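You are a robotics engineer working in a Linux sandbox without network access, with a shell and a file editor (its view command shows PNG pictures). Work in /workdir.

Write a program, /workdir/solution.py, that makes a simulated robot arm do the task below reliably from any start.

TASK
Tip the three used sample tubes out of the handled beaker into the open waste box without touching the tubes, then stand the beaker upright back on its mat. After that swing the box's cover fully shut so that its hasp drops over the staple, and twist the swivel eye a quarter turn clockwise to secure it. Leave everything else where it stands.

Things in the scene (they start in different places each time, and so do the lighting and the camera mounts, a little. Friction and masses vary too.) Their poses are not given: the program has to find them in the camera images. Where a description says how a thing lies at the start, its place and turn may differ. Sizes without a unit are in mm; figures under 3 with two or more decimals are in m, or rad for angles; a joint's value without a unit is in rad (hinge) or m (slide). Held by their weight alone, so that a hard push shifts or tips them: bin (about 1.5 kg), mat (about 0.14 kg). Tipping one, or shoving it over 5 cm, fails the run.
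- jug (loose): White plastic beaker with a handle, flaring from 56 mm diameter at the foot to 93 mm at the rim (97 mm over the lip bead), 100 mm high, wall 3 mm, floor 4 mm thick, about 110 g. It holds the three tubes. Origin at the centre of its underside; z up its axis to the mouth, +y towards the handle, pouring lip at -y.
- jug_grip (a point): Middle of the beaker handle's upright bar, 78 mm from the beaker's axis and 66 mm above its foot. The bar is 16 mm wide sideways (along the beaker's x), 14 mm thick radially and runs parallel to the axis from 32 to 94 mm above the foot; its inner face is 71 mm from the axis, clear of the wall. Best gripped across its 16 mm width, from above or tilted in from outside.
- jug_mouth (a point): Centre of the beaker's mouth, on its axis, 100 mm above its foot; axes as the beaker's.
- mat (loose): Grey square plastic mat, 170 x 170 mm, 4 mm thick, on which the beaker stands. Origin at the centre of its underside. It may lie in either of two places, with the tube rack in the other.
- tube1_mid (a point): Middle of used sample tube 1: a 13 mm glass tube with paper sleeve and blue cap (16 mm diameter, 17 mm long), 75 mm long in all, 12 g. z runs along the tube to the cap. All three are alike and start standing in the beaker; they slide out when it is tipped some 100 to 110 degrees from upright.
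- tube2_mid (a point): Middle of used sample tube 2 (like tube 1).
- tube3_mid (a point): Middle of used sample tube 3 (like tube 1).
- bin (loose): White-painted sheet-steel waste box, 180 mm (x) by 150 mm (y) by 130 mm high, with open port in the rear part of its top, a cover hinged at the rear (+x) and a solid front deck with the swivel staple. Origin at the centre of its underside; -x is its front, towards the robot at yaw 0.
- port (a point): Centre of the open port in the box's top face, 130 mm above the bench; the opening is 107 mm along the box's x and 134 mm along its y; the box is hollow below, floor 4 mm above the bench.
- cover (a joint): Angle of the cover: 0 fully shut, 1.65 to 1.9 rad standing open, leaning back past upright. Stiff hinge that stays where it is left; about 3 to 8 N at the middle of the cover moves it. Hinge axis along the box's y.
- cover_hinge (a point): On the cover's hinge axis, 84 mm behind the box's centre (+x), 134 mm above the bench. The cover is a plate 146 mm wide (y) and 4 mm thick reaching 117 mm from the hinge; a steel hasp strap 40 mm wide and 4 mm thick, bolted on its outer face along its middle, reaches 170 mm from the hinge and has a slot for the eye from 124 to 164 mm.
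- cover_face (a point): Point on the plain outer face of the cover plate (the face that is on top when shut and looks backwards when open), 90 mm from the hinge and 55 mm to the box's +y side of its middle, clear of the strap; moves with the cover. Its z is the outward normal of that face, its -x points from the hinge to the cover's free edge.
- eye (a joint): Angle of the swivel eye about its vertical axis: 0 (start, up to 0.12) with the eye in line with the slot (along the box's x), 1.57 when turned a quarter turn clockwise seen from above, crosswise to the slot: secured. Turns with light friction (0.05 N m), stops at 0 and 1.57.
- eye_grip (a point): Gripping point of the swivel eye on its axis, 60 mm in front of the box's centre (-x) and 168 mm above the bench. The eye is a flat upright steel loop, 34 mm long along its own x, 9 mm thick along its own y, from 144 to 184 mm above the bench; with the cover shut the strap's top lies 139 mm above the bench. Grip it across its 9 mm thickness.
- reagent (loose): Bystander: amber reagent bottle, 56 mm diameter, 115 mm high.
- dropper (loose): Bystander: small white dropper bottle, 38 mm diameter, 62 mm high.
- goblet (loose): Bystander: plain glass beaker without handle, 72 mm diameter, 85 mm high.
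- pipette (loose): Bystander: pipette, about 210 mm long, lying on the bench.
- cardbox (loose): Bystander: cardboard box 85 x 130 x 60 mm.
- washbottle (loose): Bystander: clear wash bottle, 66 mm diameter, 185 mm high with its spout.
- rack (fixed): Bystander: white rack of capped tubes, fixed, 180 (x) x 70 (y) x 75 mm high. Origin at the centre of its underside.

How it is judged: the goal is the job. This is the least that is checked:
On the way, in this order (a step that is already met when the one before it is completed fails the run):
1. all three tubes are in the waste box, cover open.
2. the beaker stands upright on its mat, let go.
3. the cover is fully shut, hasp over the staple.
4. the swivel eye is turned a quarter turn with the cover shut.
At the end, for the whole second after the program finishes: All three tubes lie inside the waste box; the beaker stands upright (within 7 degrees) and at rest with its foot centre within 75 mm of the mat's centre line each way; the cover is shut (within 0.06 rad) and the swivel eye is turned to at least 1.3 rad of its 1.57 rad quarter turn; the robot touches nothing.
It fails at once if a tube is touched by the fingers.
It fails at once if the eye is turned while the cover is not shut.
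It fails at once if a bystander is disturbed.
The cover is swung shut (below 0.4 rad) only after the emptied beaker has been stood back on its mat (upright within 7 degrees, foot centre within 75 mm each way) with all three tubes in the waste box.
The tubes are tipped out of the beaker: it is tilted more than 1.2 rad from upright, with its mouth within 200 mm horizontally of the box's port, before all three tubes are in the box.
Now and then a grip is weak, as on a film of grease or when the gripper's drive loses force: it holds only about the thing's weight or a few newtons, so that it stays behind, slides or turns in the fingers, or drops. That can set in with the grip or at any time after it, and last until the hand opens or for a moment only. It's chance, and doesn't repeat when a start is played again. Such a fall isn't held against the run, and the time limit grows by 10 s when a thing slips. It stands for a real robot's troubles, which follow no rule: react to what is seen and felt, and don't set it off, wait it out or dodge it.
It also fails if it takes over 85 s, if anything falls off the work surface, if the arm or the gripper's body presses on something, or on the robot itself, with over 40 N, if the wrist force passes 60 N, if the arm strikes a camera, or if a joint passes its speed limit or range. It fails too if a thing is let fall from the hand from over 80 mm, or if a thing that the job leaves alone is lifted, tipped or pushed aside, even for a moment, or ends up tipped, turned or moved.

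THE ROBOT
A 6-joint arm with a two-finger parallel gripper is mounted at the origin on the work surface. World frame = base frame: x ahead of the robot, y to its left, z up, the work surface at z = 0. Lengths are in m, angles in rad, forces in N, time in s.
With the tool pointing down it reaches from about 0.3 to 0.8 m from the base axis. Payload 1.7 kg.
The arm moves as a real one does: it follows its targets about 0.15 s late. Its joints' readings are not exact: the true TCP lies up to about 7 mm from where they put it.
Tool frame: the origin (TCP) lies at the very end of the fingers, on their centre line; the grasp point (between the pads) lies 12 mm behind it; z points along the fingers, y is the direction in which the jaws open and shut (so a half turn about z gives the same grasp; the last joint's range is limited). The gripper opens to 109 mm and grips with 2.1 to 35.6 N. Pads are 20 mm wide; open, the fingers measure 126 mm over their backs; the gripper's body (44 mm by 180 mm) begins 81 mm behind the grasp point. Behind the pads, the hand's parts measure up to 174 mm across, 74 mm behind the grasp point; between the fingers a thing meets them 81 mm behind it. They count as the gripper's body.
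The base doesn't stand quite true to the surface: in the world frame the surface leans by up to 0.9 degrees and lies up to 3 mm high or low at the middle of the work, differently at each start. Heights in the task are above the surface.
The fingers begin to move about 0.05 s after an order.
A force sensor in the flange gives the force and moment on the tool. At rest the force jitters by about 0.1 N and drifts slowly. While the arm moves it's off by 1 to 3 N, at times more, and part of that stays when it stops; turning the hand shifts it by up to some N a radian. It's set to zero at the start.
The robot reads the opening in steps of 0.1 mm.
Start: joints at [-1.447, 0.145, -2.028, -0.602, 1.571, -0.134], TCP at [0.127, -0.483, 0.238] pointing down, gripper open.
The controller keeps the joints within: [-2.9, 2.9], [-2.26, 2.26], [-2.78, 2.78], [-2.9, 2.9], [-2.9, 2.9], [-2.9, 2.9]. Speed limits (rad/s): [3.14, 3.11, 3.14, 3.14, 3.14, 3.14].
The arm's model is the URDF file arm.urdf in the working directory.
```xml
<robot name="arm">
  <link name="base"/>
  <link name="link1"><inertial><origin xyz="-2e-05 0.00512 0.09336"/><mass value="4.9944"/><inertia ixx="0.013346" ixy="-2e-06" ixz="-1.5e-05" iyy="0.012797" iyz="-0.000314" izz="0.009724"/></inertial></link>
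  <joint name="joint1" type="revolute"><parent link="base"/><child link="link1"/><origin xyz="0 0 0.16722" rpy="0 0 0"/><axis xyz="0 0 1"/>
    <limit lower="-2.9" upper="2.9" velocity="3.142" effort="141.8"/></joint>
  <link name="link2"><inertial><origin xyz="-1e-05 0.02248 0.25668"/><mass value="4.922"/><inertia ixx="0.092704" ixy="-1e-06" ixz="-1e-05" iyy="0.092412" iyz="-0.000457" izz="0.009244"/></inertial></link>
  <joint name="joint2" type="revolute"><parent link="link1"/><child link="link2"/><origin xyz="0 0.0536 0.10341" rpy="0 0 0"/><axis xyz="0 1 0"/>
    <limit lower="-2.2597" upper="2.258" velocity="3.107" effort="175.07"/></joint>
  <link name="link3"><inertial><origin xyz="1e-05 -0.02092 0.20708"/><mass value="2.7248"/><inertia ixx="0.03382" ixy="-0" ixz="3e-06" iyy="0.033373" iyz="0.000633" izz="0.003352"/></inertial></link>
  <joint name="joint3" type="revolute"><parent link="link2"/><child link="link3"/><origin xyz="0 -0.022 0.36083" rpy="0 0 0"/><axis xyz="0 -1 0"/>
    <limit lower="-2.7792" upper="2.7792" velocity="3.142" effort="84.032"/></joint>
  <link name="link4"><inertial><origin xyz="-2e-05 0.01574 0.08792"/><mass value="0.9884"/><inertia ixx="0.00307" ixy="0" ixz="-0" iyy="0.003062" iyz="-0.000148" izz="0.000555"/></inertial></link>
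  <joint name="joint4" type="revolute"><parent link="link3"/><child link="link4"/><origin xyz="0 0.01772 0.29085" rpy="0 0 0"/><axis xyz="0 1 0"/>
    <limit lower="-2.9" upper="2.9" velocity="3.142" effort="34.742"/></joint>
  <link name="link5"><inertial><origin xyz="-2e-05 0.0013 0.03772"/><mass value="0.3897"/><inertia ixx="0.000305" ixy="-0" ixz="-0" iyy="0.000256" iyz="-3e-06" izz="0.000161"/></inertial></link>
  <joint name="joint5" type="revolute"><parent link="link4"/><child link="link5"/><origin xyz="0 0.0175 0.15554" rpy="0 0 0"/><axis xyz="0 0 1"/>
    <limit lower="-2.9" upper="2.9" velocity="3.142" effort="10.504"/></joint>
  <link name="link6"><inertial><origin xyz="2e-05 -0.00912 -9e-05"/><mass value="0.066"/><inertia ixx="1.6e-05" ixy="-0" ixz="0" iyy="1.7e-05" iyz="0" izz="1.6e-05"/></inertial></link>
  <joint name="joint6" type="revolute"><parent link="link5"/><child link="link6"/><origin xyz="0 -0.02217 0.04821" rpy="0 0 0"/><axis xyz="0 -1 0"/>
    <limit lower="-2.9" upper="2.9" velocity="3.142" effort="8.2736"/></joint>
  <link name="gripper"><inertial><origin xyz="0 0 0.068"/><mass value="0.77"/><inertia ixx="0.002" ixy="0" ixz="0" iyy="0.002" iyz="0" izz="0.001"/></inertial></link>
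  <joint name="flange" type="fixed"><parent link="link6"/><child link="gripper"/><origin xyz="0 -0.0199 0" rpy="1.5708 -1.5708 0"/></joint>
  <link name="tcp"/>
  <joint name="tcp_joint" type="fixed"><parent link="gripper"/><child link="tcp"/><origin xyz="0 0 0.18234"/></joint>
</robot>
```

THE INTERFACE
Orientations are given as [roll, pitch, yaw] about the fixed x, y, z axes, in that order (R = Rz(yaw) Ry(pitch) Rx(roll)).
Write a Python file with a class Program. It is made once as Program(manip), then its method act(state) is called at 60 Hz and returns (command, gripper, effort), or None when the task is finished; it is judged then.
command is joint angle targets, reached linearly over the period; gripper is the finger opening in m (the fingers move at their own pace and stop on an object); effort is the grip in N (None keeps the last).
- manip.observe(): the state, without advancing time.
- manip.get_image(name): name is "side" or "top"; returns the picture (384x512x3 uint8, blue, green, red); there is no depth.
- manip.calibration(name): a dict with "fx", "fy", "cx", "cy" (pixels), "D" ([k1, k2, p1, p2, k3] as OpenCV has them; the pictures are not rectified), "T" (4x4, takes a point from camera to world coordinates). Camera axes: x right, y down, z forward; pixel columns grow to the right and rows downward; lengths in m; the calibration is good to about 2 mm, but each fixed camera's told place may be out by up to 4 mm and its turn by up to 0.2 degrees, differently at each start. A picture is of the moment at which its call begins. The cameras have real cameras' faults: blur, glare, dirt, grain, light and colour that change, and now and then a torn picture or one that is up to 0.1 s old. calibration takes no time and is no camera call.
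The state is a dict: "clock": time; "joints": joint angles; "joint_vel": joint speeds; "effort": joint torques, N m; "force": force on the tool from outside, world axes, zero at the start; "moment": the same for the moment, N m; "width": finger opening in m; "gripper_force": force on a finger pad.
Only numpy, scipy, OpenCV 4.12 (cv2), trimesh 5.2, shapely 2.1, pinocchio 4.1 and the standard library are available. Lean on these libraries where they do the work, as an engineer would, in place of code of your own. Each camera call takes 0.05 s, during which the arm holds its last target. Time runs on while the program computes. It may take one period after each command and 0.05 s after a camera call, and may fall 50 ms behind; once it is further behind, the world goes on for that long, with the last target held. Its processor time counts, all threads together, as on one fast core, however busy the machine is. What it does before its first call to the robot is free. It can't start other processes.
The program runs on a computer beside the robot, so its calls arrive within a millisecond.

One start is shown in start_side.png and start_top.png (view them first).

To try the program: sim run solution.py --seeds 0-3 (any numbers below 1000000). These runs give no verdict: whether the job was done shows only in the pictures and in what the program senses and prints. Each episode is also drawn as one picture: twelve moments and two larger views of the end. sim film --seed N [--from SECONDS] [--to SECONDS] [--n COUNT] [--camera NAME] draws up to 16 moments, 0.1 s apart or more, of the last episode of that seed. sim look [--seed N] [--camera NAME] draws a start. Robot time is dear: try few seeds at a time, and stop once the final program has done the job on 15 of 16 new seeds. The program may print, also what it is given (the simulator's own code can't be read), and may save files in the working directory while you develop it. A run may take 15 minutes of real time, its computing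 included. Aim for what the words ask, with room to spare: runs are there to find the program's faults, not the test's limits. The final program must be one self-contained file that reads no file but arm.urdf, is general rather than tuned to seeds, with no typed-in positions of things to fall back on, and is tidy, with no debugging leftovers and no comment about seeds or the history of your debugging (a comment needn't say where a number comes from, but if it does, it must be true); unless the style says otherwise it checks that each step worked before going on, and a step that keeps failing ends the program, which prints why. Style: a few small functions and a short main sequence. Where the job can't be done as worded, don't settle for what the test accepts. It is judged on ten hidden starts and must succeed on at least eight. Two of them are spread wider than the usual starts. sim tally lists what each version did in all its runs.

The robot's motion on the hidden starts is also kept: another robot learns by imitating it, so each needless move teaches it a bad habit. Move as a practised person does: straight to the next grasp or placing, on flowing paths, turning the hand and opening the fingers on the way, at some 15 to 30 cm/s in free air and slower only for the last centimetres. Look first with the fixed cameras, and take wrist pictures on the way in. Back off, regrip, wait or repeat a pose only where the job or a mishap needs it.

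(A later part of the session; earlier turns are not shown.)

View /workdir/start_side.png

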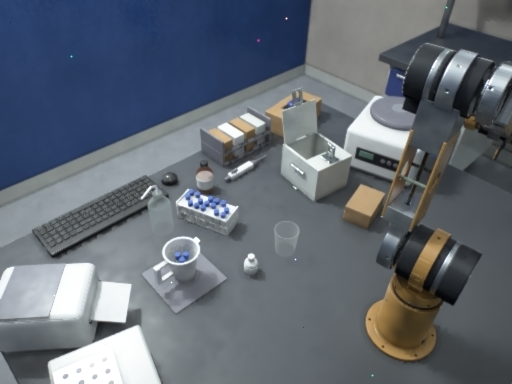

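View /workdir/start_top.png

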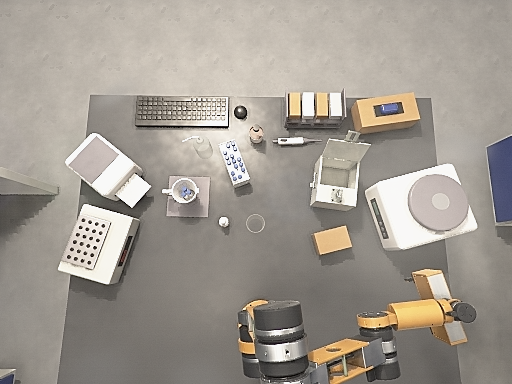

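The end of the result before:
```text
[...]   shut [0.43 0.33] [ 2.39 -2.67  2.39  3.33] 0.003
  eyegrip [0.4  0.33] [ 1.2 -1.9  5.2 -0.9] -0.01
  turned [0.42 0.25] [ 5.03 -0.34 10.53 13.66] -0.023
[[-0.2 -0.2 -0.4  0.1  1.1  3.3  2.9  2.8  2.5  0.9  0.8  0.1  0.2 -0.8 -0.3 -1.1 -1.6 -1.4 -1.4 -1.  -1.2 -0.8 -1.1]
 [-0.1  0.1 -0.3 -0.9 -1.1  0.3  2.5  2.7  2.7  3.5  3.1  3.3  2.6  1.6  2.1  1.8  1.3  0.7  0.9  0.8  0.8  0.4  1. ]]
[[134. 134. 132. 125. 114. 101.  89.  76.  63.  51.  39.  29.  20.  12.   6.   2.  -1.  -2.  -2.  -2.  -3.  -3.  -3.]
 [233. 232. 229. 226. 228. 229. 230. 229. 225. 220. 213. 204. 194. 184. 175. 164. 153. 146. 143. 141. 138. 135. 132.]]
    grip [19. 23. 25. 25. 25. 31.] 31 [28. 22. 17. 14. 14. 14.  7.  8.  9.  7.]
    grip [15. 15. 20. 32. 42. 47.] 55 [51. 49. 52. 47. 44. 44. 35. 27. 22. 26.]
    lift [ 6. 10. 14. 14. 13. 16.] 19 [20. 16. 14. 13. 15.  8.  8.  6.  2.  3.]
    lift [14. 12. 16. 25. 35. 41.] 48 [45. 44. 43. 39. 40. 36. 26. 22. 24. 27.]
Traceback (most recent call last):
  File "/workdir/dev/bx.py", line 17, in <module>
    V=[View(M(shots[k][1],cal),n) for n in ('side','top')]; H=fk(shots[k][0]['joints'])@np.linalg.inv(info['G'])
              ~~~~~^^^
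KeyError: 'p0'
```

```bash
cd /workdir; mv data/run_0.228476.pkl data/old0.pkl; python3 dev/bx.py | tail -21; sim tally
```

```text
data/run_0.246963.pkl 1.8700000000000003
  down [0.13 0.62] [-2.99  4.3  -0.99  0.8 ] 0.003
  shut [0.3  0.34] [-38.15   5.42 -34.15   1.42] 0.01
  eyegrip [0.31 0.36] [-36.4    4.51 -34.9    0.01] -0.0
  turned [0.33 0.22] [-34.19   2.98 -30.19  -0.02] 0.023
[[ 0.1  0.3  0.4  0.7  2.5  4.3  3.9  4.1  3.8  4.   3.5  3.1  2.3  1.9  1.   1.   0.3 -0.2 -0.7 -0.6 -0.6 -0.5 -0.7 -0.9 -0.8 -1.2]
 [-0.1 -0.   0.2 -0.4  0.1  0.9  2.7  3.2  2.9  3.2  3.1  3.3  3.4  3.2  4.1  4.1  3.5  2.6  2.   2.3  2.4  2.4  2.   2.1  2.2  2. ]]
[[149. 148. 147. 141. 129. 117. 104.  91.  78.  65.  53.  41.  31.  22.  14.   8.   3.  -0.  -2.  -2.  -2.  -3.  -3.  -3.  -3.  -3.]
 [233. 232. 230. 228. 230. 232. 233. 233. 231. 227. 222. 216. 207. 198. 190. 179. 166. 155. 148. 144. 141. 138. 135. 133. 130. 127.]]
    grip [11. 12. 15. 17. 13.  9.] 11 [ 9.  3. -0. -0. -0. -3. -4. -5. -3. -1.]
    grip [16. 20. 28. 35. 40. 42.] 45 [41. 36. 34. 26. 22. 19. 20. 17. 14. 17.]
    lift [13. 11. 10.  2.  6.  6.] 9 [ 5.  4.  6.  1.  3.  3.  2.  1. -3. -3.]
    lift [11. 15. 23. 30. 39. 44.] 44 [41. 34. 35. 30. 25. 19. 18. 21. 21. 24.]
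      p0 [16. 20. 23. 22. 19. 24.] 33 [27. 23. 14. 15. 15. 15. 13. 12.  8.  6.]
      p0 [25. 26. 26. 26. 29. 29.] 28 [28. 18. 15. 11. 11. 18. 15. 11.  7.  8.]
      p1 [18. 15. 10.  7. 12. 28.] 36 [29. 23. 19. 15. 15. 13. 11.  8. 16. 17.]
      p1 [22. 20. 24. 28. 23. 29.] 39 [45. 59. 43. 24. 18. 19. 18. 15. 12. 11.]
    pour [ 6.  7.  6.  6. 22. 29.] 32 [17. 11.  6.  8.  8.  9. 12. 13. 12. 12.]
    pour [14. 18. 22. 26. 27. 36.] 39 [39. 34. 32. 28. 22. 21. 22. 25. 29. 24.]
    down [11. 11. 15. 16. 11.  9.] 13 [ 8.  2. -1.  2.  1. -3. -4. -3. -3. -1.]
    down [17. 20. 29. 35. 42. 50.] 49 [40. 35. 31. 23. 21. 19. 15. 13. 13. 15.]
version 1, dev/grab.py: 20 runs, on seeds 0-19; peak wrist force 0 N, highest fall 0 mm, largest shift of a thing to be left alone 0 mm
version 2, dev/v1.py: 1 runs, on seeds 0; peak wrist force 0 N, highest fall 0 mm, largest shift of a thing to be left alone 0 mm
version 3, dev/v1.py: 1 runs, on seeds 0; peak wrist force 18 N, highest fall 80 mm, largest shift of a thing to be left alone 0 mm
version 4, dev/v1.py: 4 runs, on seeds 15-18; peak wrist force 22 N, highest fall 98 mm, largest shift of a thing to be left alone 11 mm
The program as it stands hasn't run.
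```

```bash
cd /workdir; python3 - <<'E'
import pickle,cv2,numpy as np
rows=[]
for i,t in ((15,'0.214909'),(16,'0.227434'),(17,'0.246963'),(18,'0.215949')):
    d=pickle.load(open(f'data/s{i}.pkl','rb')); sh=pickle.load(open(f'data/run_{t}.pkl','rb'))[1]
    r=[]
    for n,(y,x) in (('top',(105,140)),('side',(150,115))):
        a=d[n][0]; b=sh['end'][1][n]; g=lambda m:cv2.cvtColor(m,6)
        for im in (cv2.merge([g(a),g(a),g(b)]),sh['at'][1][n]): r.append(cv2.resize(im[y:y+140,x:x+150],None,fx=3,fy=3,interpolation=cv2.INTER_CUBIC))
    rows.append(np.hstack(r))
cv2.imwrite('pics/z.png',np.vstack(rows))
E
```

View /workdir/pics/z.png

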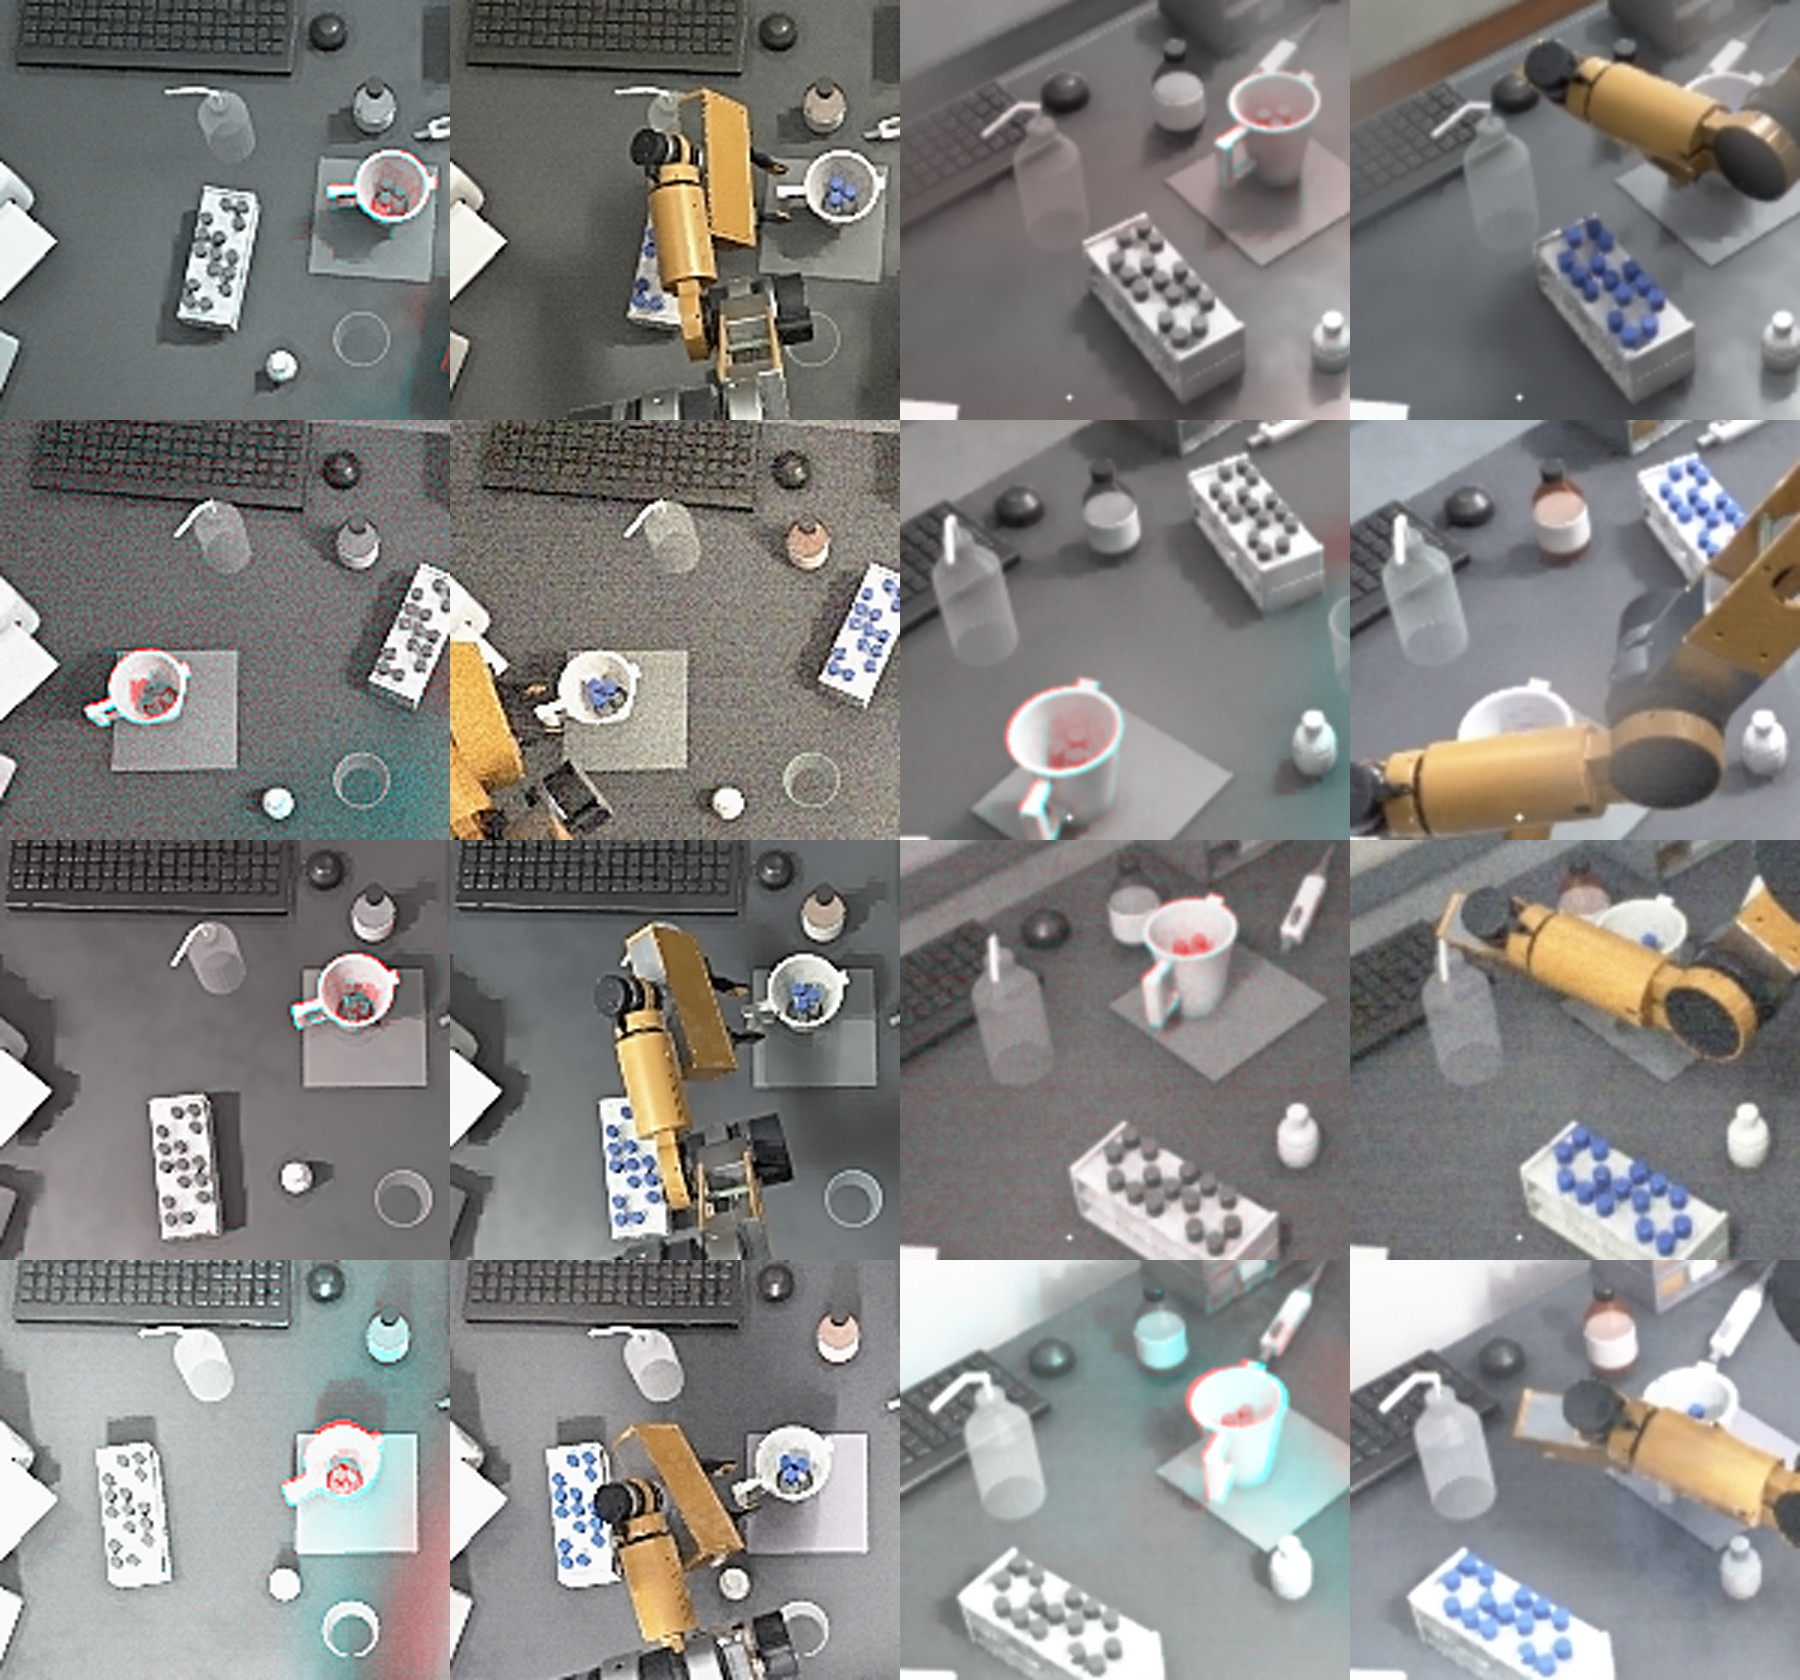

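```bash
cd /workdir; cat > dev/hd.py <<'E'
import sys,pickle,glob; sys.path.insert(0,'dev')
from v1 import *
from tv import draw
np.set_printoptions(precision=2,suppress=True,linewidth=220)
class M:
    def __init__(s,I,cal): s.I=I; s.cal=cal
    def calibration(s,n): return s.cal[n]
    def get_image(s,n): return s.I[n]
def model(x,y0,y1,z0,z1):
    E=np.vstack([rectangle(-x,x,y0,-z0),rectangle(-x,x,y1,-z1)]+[line((a*x,b*y0,-z0),(a*x,b*y1,-z1)) for a in(-1,1) for b in(-1,1)])
    return lambda cam: unhidden(E,cam,lambda a,b,c:(abs(a)<x)&(c<-z0)&(c>-z1)&(abs(b)<y0+(y1-y0)*(-c-z0)/(z1-z0)))
S=[]
for f in sorted(glob.glob('data/run_*'))+['data/old0.pkl']:
    log,shots,info,cal=pickle.load(open(f,'rb'))
    for k in ('lift','pour','behind','shut','eye'): S.append((f,k,[View(M(shots[k][1],cal),n) for n in ('side','top')],fk(shots[k][0]['joints']),info))
p=np.array([.022,.09,.083,.098,.162])
def tot(p): m=model(*p); return np.mean([refine(V,m,T)[0] for f,k,V,T,_ in S if k in('lift','pour','eye')])
for st in (.004,.002,.001):
  for i in range(5):
    c=[p+np.eye(5)[i]*st*d for d in (-1,0,1)]; s=[tot(x) for x in c]; p=c[np.argmax(s)]
  print(p*1000,max(s))
m=model(*p); ims=[]
for f,k,V,T,info in S:
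    s,R,P=refine(V,m,T); e=P-T[:3,3]; print(f[-12:],k,s,(e[:,:2]*1000).ravel().round(),'rel box',((e-(info['Pb']-info['box'][:3,3]))[:,:2]*1000).ravel().round(),'fused',(1000*(fuse(V,P)-T[:3,3])).round())
    if k=='shut': ims+=[draw(v,m(apply(np.linalg.inv(T),v.origin)),pose(q)@R,50,400) for v,q in zip(V,P)]
d=pickle.load(open('data/s17.pkl','rb'))['top'][0]; b=pickle.load(open('data/run_0.246963.pkl','rb'))[1]['end'][1]['top']
ims+=[cv2.resize(x[180:280,290:390],(400,400)) for x in (d,b)]
cv2.imwrite('pics/z.png',np.vstack([np.hstack(ims[i:i+4]) for i in (0,4,8)]))
E
python3 dev/hd.py
```

View /workdir/pics/z.png

```text
[ 22.  90.  87.  94. 166.] 0.30468988
[ 22.  92.  89.  92. 168.] 0.33248538
[ 22.  92.  90.  91. 169.] 0.34311283
0.214909.pkl lift [0.36 0.5 ] [10.  2.  7. 11.] rel box [15. -3.  4. 12.] fused [6. 8. 2.]
0.214909.pkl pour [0.45 0.45] [  3. -12.   3. -13.] rel box [  8. -16.   0. -12.] fused [  3. -12.  -0.]
0.214909.pkl behind [0.22 0.45] [ 15. -19.   7.  -2.] rel box [ 20. -23.   4.  -1.] fused [ 6. -5.  3.]
0.214909.pkl shut [0.29 0.35] [ 12. -18.   6.  -7.] rel box [ 17. -22.   3.  -6.] fused [ 6. -9.  2.]
0.214909.pkl eye [0.28 0.42] [  9. -16.   5.  -6.] rel box [ 14. -20.   2.  -5.] fused [ 5. -8.  2.]
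0.215949.pkl lift [0.21 0.43] [15.  2.  2.  9.] rel box [17. -3.  2. 11.] fused [5. 8. 3.]
0.215949.pkl pour [0.3  0.48] [  0. -10.  -3. -10.] rel box [  3. -15.  -3.  -8.] fused [-2. -9.  0.]
0.215949.pkl behind [0.33 0.29] [ 19. -17.   7.  -3.] rel box [ 22. -21.   8.  -1.] fused [ 8. -5.  3.]
0.215949.pkl shut [0.17 0.37] [ 13. -10.   6.  -4.] rel box [ 15. -15.   6.  -2.] fused [ 7. -5.  1.]
0.215949.pkl eye [0.17 0.35] [ 13. -11.   6.  -3.] rel box [ 16. -16.   6.  -1.] fused [ 7. -4.  2.]
0.227434.pkl lift [0.37 0.39] [18. -2.  0. 10.] rel box [ 9.  4.  5. 10.] fused [4. 5. 4.]
0.227434.pkl pour [0.15 0.36] [  7. -19.  -5. -18.] rel box [ -1. -13.   0. -17.] fused [ -0. -16.   1.]
0.227434.pkl behind [0.15 0.3 ] [-12.   7.   5.  -9.] rel box [-20.  13.  10.  -9.] fused [ 2. -8. -4.]
0.227434.pkl shut [0.04 0.31] [-12. -19.   2.  -9.] rel box [-20. -13.   7.  -9.] fused [ -5. -13.   0.]
0.227434.pkl eye [0.17 0.36] [ 15. -19.   2. -10.] rel box [  7. -13.   6.  -9.] fused [  6. -10.   3.]
0.246963.pkl lift [0.26 0.47] [19. -7.  0. 13.] rel box [12.  3.  2. 11.] fused [2. 8. 5.]
0.246963.pkl pour [0.16 0.44] [  4. -19.  -6.  -9.] rel box [ -4. -10.  -4. -11.] fused [ -4. -10.   2.]
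0.246963.pkl behind [0.15 0.38] [ 17. -19.   2.  -2.] rel box [ 10. -10.   4.  -4.] fused [ 4. -3.  4.]
0.246963.pkl shut [0.17 0.38] [ 17. -19.   0.  -3.] rel box [ 10. -10.   2.  -5.] fused [ 4. -4.  4.]
0.246963.pkl eye [0.18 0.34] [ 13. -19.  -1.  -4.] rel box [  6. -10.   1.  -6.] fused [ 3. -6.  4.]
ata/old0.pkl lift [0.35 0.39] [ 2.  4.  3. 14.] rel box [ 6.  1.  0. 14.] fused [1. 9. 2.]
ata/old0.pkl pour [0.4  0.53] [  0. -14.   8.  -8.] rel box [  5. -17.   6.  -8.] fused [  4. -11.   0.]
ata/old0.pkl behind [0.24 0.38] [ 16. -16.  13.  -8.] rel box [ 20. -19.  11.  -7.] fused [12. -9.  1.]
ata/old0.pkl shut [0.18 0.44] [  9. -13.  10.  -6.] rel box [ 13. -16.   8.  -5.] fused [ 8. -8.  1.]
ata/old0.pkl eye [0.18 0.4 ] [  9. -12.  10.  -5.] rel box [ 13. -15.   7.  -5.] fused [ 8. -7.  1.]
```

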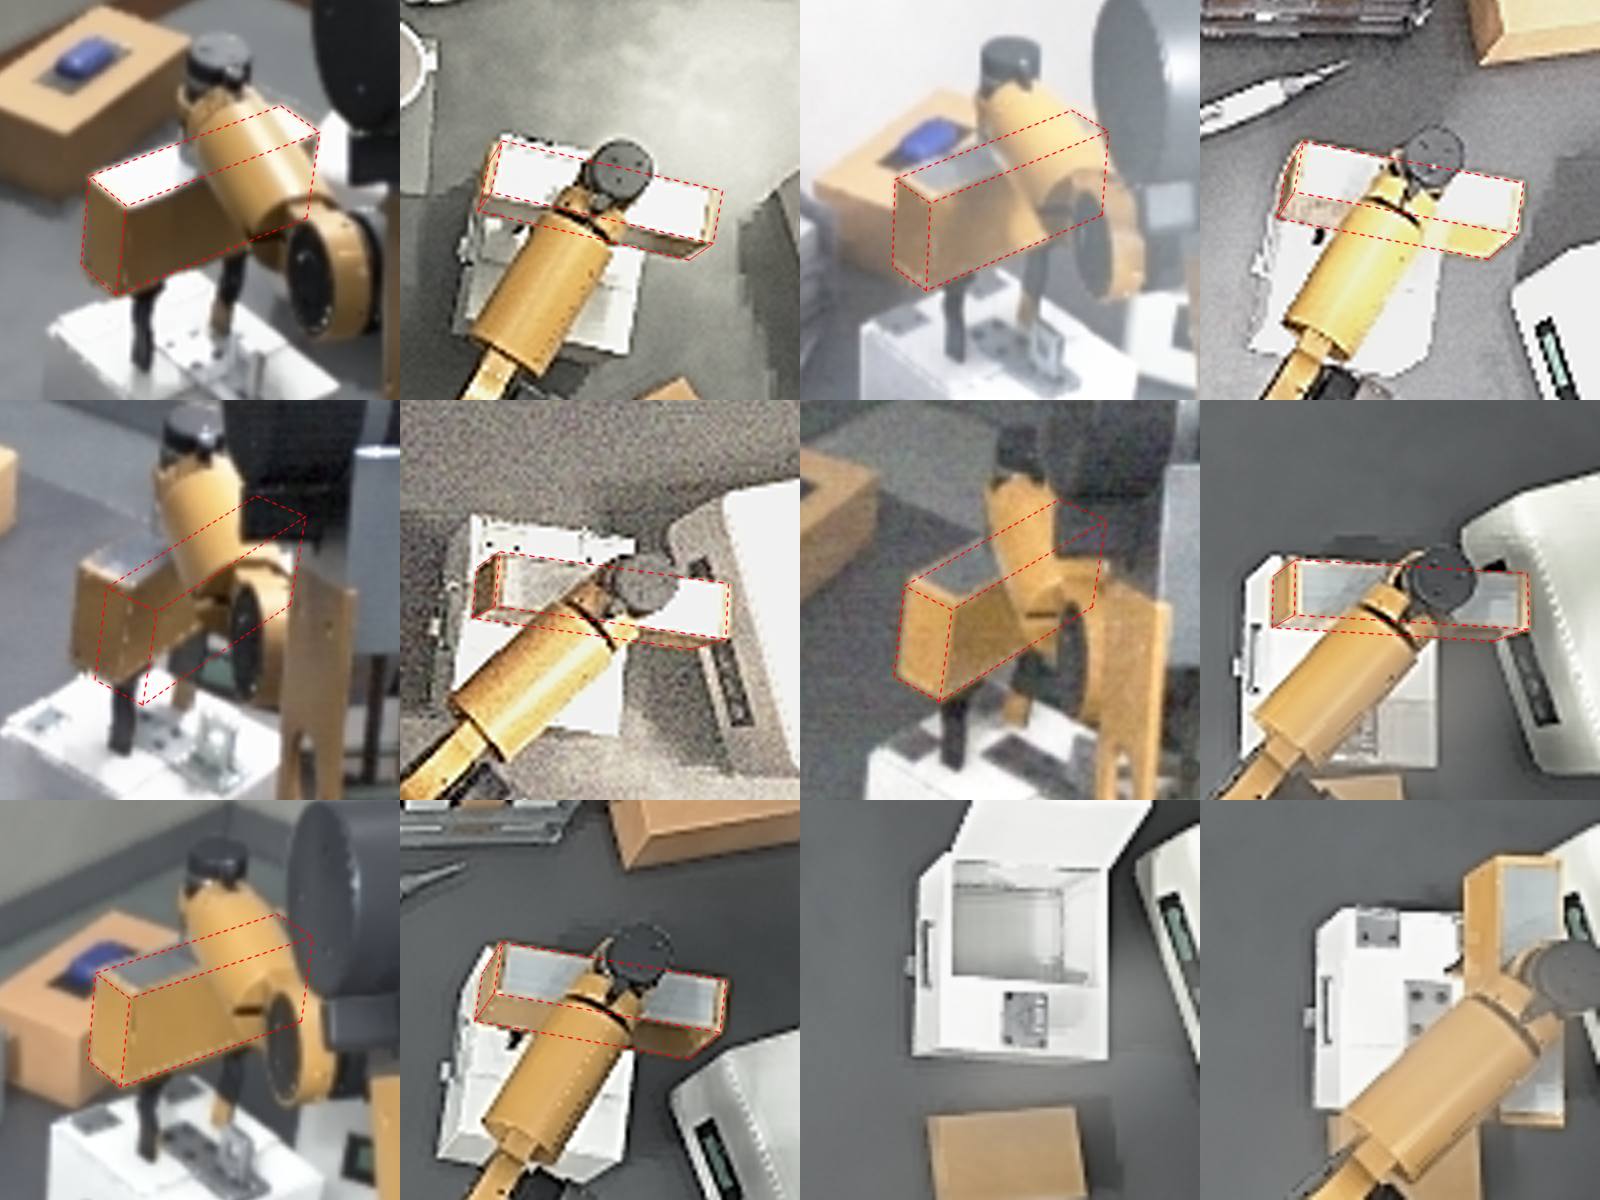

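```bash
cd /workdir; sed -i 's/^p=np.array.*/p=np.array([.022,.091,.09,.102,.18])/; s/for st in (.004,.002,.001)/for st in (.001,)/' dev/hd.py; python3 dev/hd.py
cat > dev/wb.py <<'E'
import sys,pickle,time; sys.path.insert(0,'dev')
from tv import *
def bottle(cam):
    s=np.cross(Z,cam); s/=np.linalg.norm(s)
    return np.vstack([ring(.033,0,16)]+[line(k*.033*s,k*.033*s+.115*Z,k*.014*s+.14*Z,step=.015) for k in (-1,1)])
ims=[]
for i in range(20):
    m=M(pickle.load(open(f'data/s{i}.pkl','rb'))); V=[View(m,n,2) for n in ('side','top')]
    P=pose(np.mgrid[.45:.85:.005,0:.45:.005,0:1].reshape(3,-1).T); t=time.time()
    s=sum(v.match(bottle(v.origin-(.7,.2,0)),P,.5) for v in V); T=P[s.argmax()]; b=s.max()
    s[np.linalg.norm(P[:,:3,3]-T[:3,3],axis=1)<.04]=0; print(i,T[:2,3],b.round(2),s.max().round(2),P[s.argmax(),:2,3],round(time.time()-t,2))
    ims+=[draw(v,bottle(v.origin-T[:3,3]),T,45,220) for v in V]
cv2.imwrite('pics/z.png',np.vstack([np.hstack(ims[i:i+8]) for i in range(0,40,8)]))
E
python3 dev/wb.py
```

View /workdir/pics/z.png

```text
[ 22.  90.  90. 101. 181.] 0.35747576
0.214909.pkl lift [0.36 0.52] [-0.  1.  3.  4.] rel box [ 5. -3. -0.  4.] fused [1. 2. 0.]
0.214909.pkl pour [0.44 0.47] [ 2.  2.  3. -1.] rel box [ 7. -3.  0.  0.] fused [ 3. -0. -0.]
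0.214909.pkl behind [0.25 0.46] [ 1. -4.  3.  2.] rel box [ 6. -8. -0.  2.] fused [ 1. -0.  1.]
0.214909.pkl shut [0.28 0.36] [ 2. -3.  4. -3.] rel box [ 7. -7.  1. -2.] fused [ 3. -3. -0.]
0.214909.pkl eye [0.29 0.44] [ 0. -3.  3. -2.] rel box [ 5. -7.  0. -1.] fused [ 2. -3. -0.]
0.215949.pkl lift [0.21 0.45] [6. 2. 1. 2.] rel box [ 8. -3.  1.  3.] fused [3. 2. 0.]
0.215949.pkl pour [0.29 0.5 ] [4. 1. 1. 1.] rel box [ 7. -4.  1.  3.] fused [2. 1. 0.]
0.215949.pkl behind [0.33 0.29] [ 5. -1.  2.  2.] rel box [ 7. -5.  3.  4.] fused [3. 2. 1.]
0.215949.pkl shut [0.18 0.37] [ 1.  3.  3. -2.] rel box [ 4. -2.  3.  0.] fused [ 3. -0. -1.]
0.215949.pkl eye [0.18 0.34] [3. 3. 3. 1.] rel box [ 5. -2.  3.  2.] fused [ 3.  1. -0.]
0.227434.pkl lift [0.41 0.4 ] [11. -5.  1.  0.] rel box [3. 1. 6. 0.] fused [ 4. -2.  2.]
0.227434.pkl pour [0.2  0.37] [ 13. -13.  -1.  -7.] rel box [ 4. -7.  4. -6.] fused [ 3. -6.  2.]
0.227434.pkl behind [0.17 0.3 ] [ 13. -15.   1.  -7.] rel box [ 5. -9.  6. -6.] fused [ 4. -7.  2.]
0.227434.pkl shut [0.12 0.31] [ 12. -10.   0.  -6.] rel box [ 3. -4.  5. -5.] fused [ 4. -5.  2.]
0.227434.pkl eye [0.22 0.35] [ 8. -9.  0. -6.] rel box [-1. -3.  5. -6.] fused [ 3. -6.  1.]
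0.246963.pkl lift [0.27 0.49] [18. -5. -1.  6.] rel box [11.  4.  1.  3.] fused [3. 4. 4.]
0.246963.pkl pour [0.17 0.5 ] [  6. -10.  -5.   3.] rel box [-2. -0. -2.  1.] fused [-3.  2.  3.]
0.246963.pkl behind [0.25 0.4 ] [ 11. -12.  -2.   3.] rel box [ 4. -3.  0.  1.] fused [-0.  1.  3.]
0.246963.pkl shut [0.19 0.37] [ 9. -9. -2.  0.] rel box [ 1.  0.  0. -2.] fused [ 1. -1.  2.]
0.246963.pkl eye [0.21 0.32] [ 5. -9. -3.  4.] rel box [-2.  1. -0.  1.] fused [-1.  2.  3.]
ata/old0.pkl lift [0.39 0.39] [-1.  0.  5.  4.] rel box [ 4. -3.  3.  4.] fused [2. 2. 0.]
ata/old0.pkl pour [0.39 0.57] [-1.  0.  7. -2.] rel box [ 3. -3.  5. -2.] fused [ 4. -3. -1.]
ata/old0.pkl behind [0.27 0.39] [ 0.  2.  8. -3.] rel box [ 4. -1.  5. -3.] fused [ 6. -3. -1.]
ata/old0.pkl shut [0.19 0.45] [-1.  2.  7. -1.] rel box [ 3. -2.  4. -0.] fused [ 4. -1. -1.]
ata/old0.pkl eye [0.18 0.4 ] [ 0.  1.  7. -2.] rel box [ 4. -2.  4. -1.] fused [ 4. -2. -1.]
0 [0.71  0.245] 0.81 0.67 [0.775 0.025] 0.07
1 [0.73 0.27] 1.01 0.57 [0.795 0.   ] 0.06
2 [0.605 0.345] 0.59 0.55 [0.725 0.265] 0.04
3 [0.695 0.26 ] 0.55 0.4 [0.45  0.315] 0.04
4 [0.74  0.255] 0.89 0.68 [0.74 0.07] 0.04
5 [0.7 0.3] 0.98 0.53 [0.665 0.04 ] 0.04
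6 [0.73  0.275] 0.96 0.59 [0.74  0.055] 0.04
7 [0.47  0.095] 0.58 0.52 [0.465 0.27 ] 0.04
8 [0.695 0.265] 0.96 0.52 [0.77 0.  ] 0.06
9 [0.7  0.23] 0.63 0.59 [0.79 0.04] 0.05
10 [0.78  0.015] 0.76 0.76 [0.69 0.25] 0.04
11 [0.67 0.22] 0.91 0.49 [0.79 0.06] 0.04
12 [0.745 0.2  ] 0.76 0.55 [0.79 0.05] 0.05
13 [0.695 0.245] 0.72 0.54 [0.755 0.065] 0.05
14 [0.71  0.295] 0.49 0.48 [0.745 0.08 ] 0.05
15 [0.695 0.22 ] 0.65 0.44 [0.755 0.02 ] 0.06
16 [0.735 0.24 ] 0.83 0.5 [0.505 0.305] 0.04
17 [0.71  0.235] 0.74 0.55 [0.665 0.045] 0.04
18 [0.72  0.255] 1.06 0.6 [0.79 0.  ] 0.05
19 [0.74  0.225] 0.82 0.68 [0.63  0.085] 0.07
```

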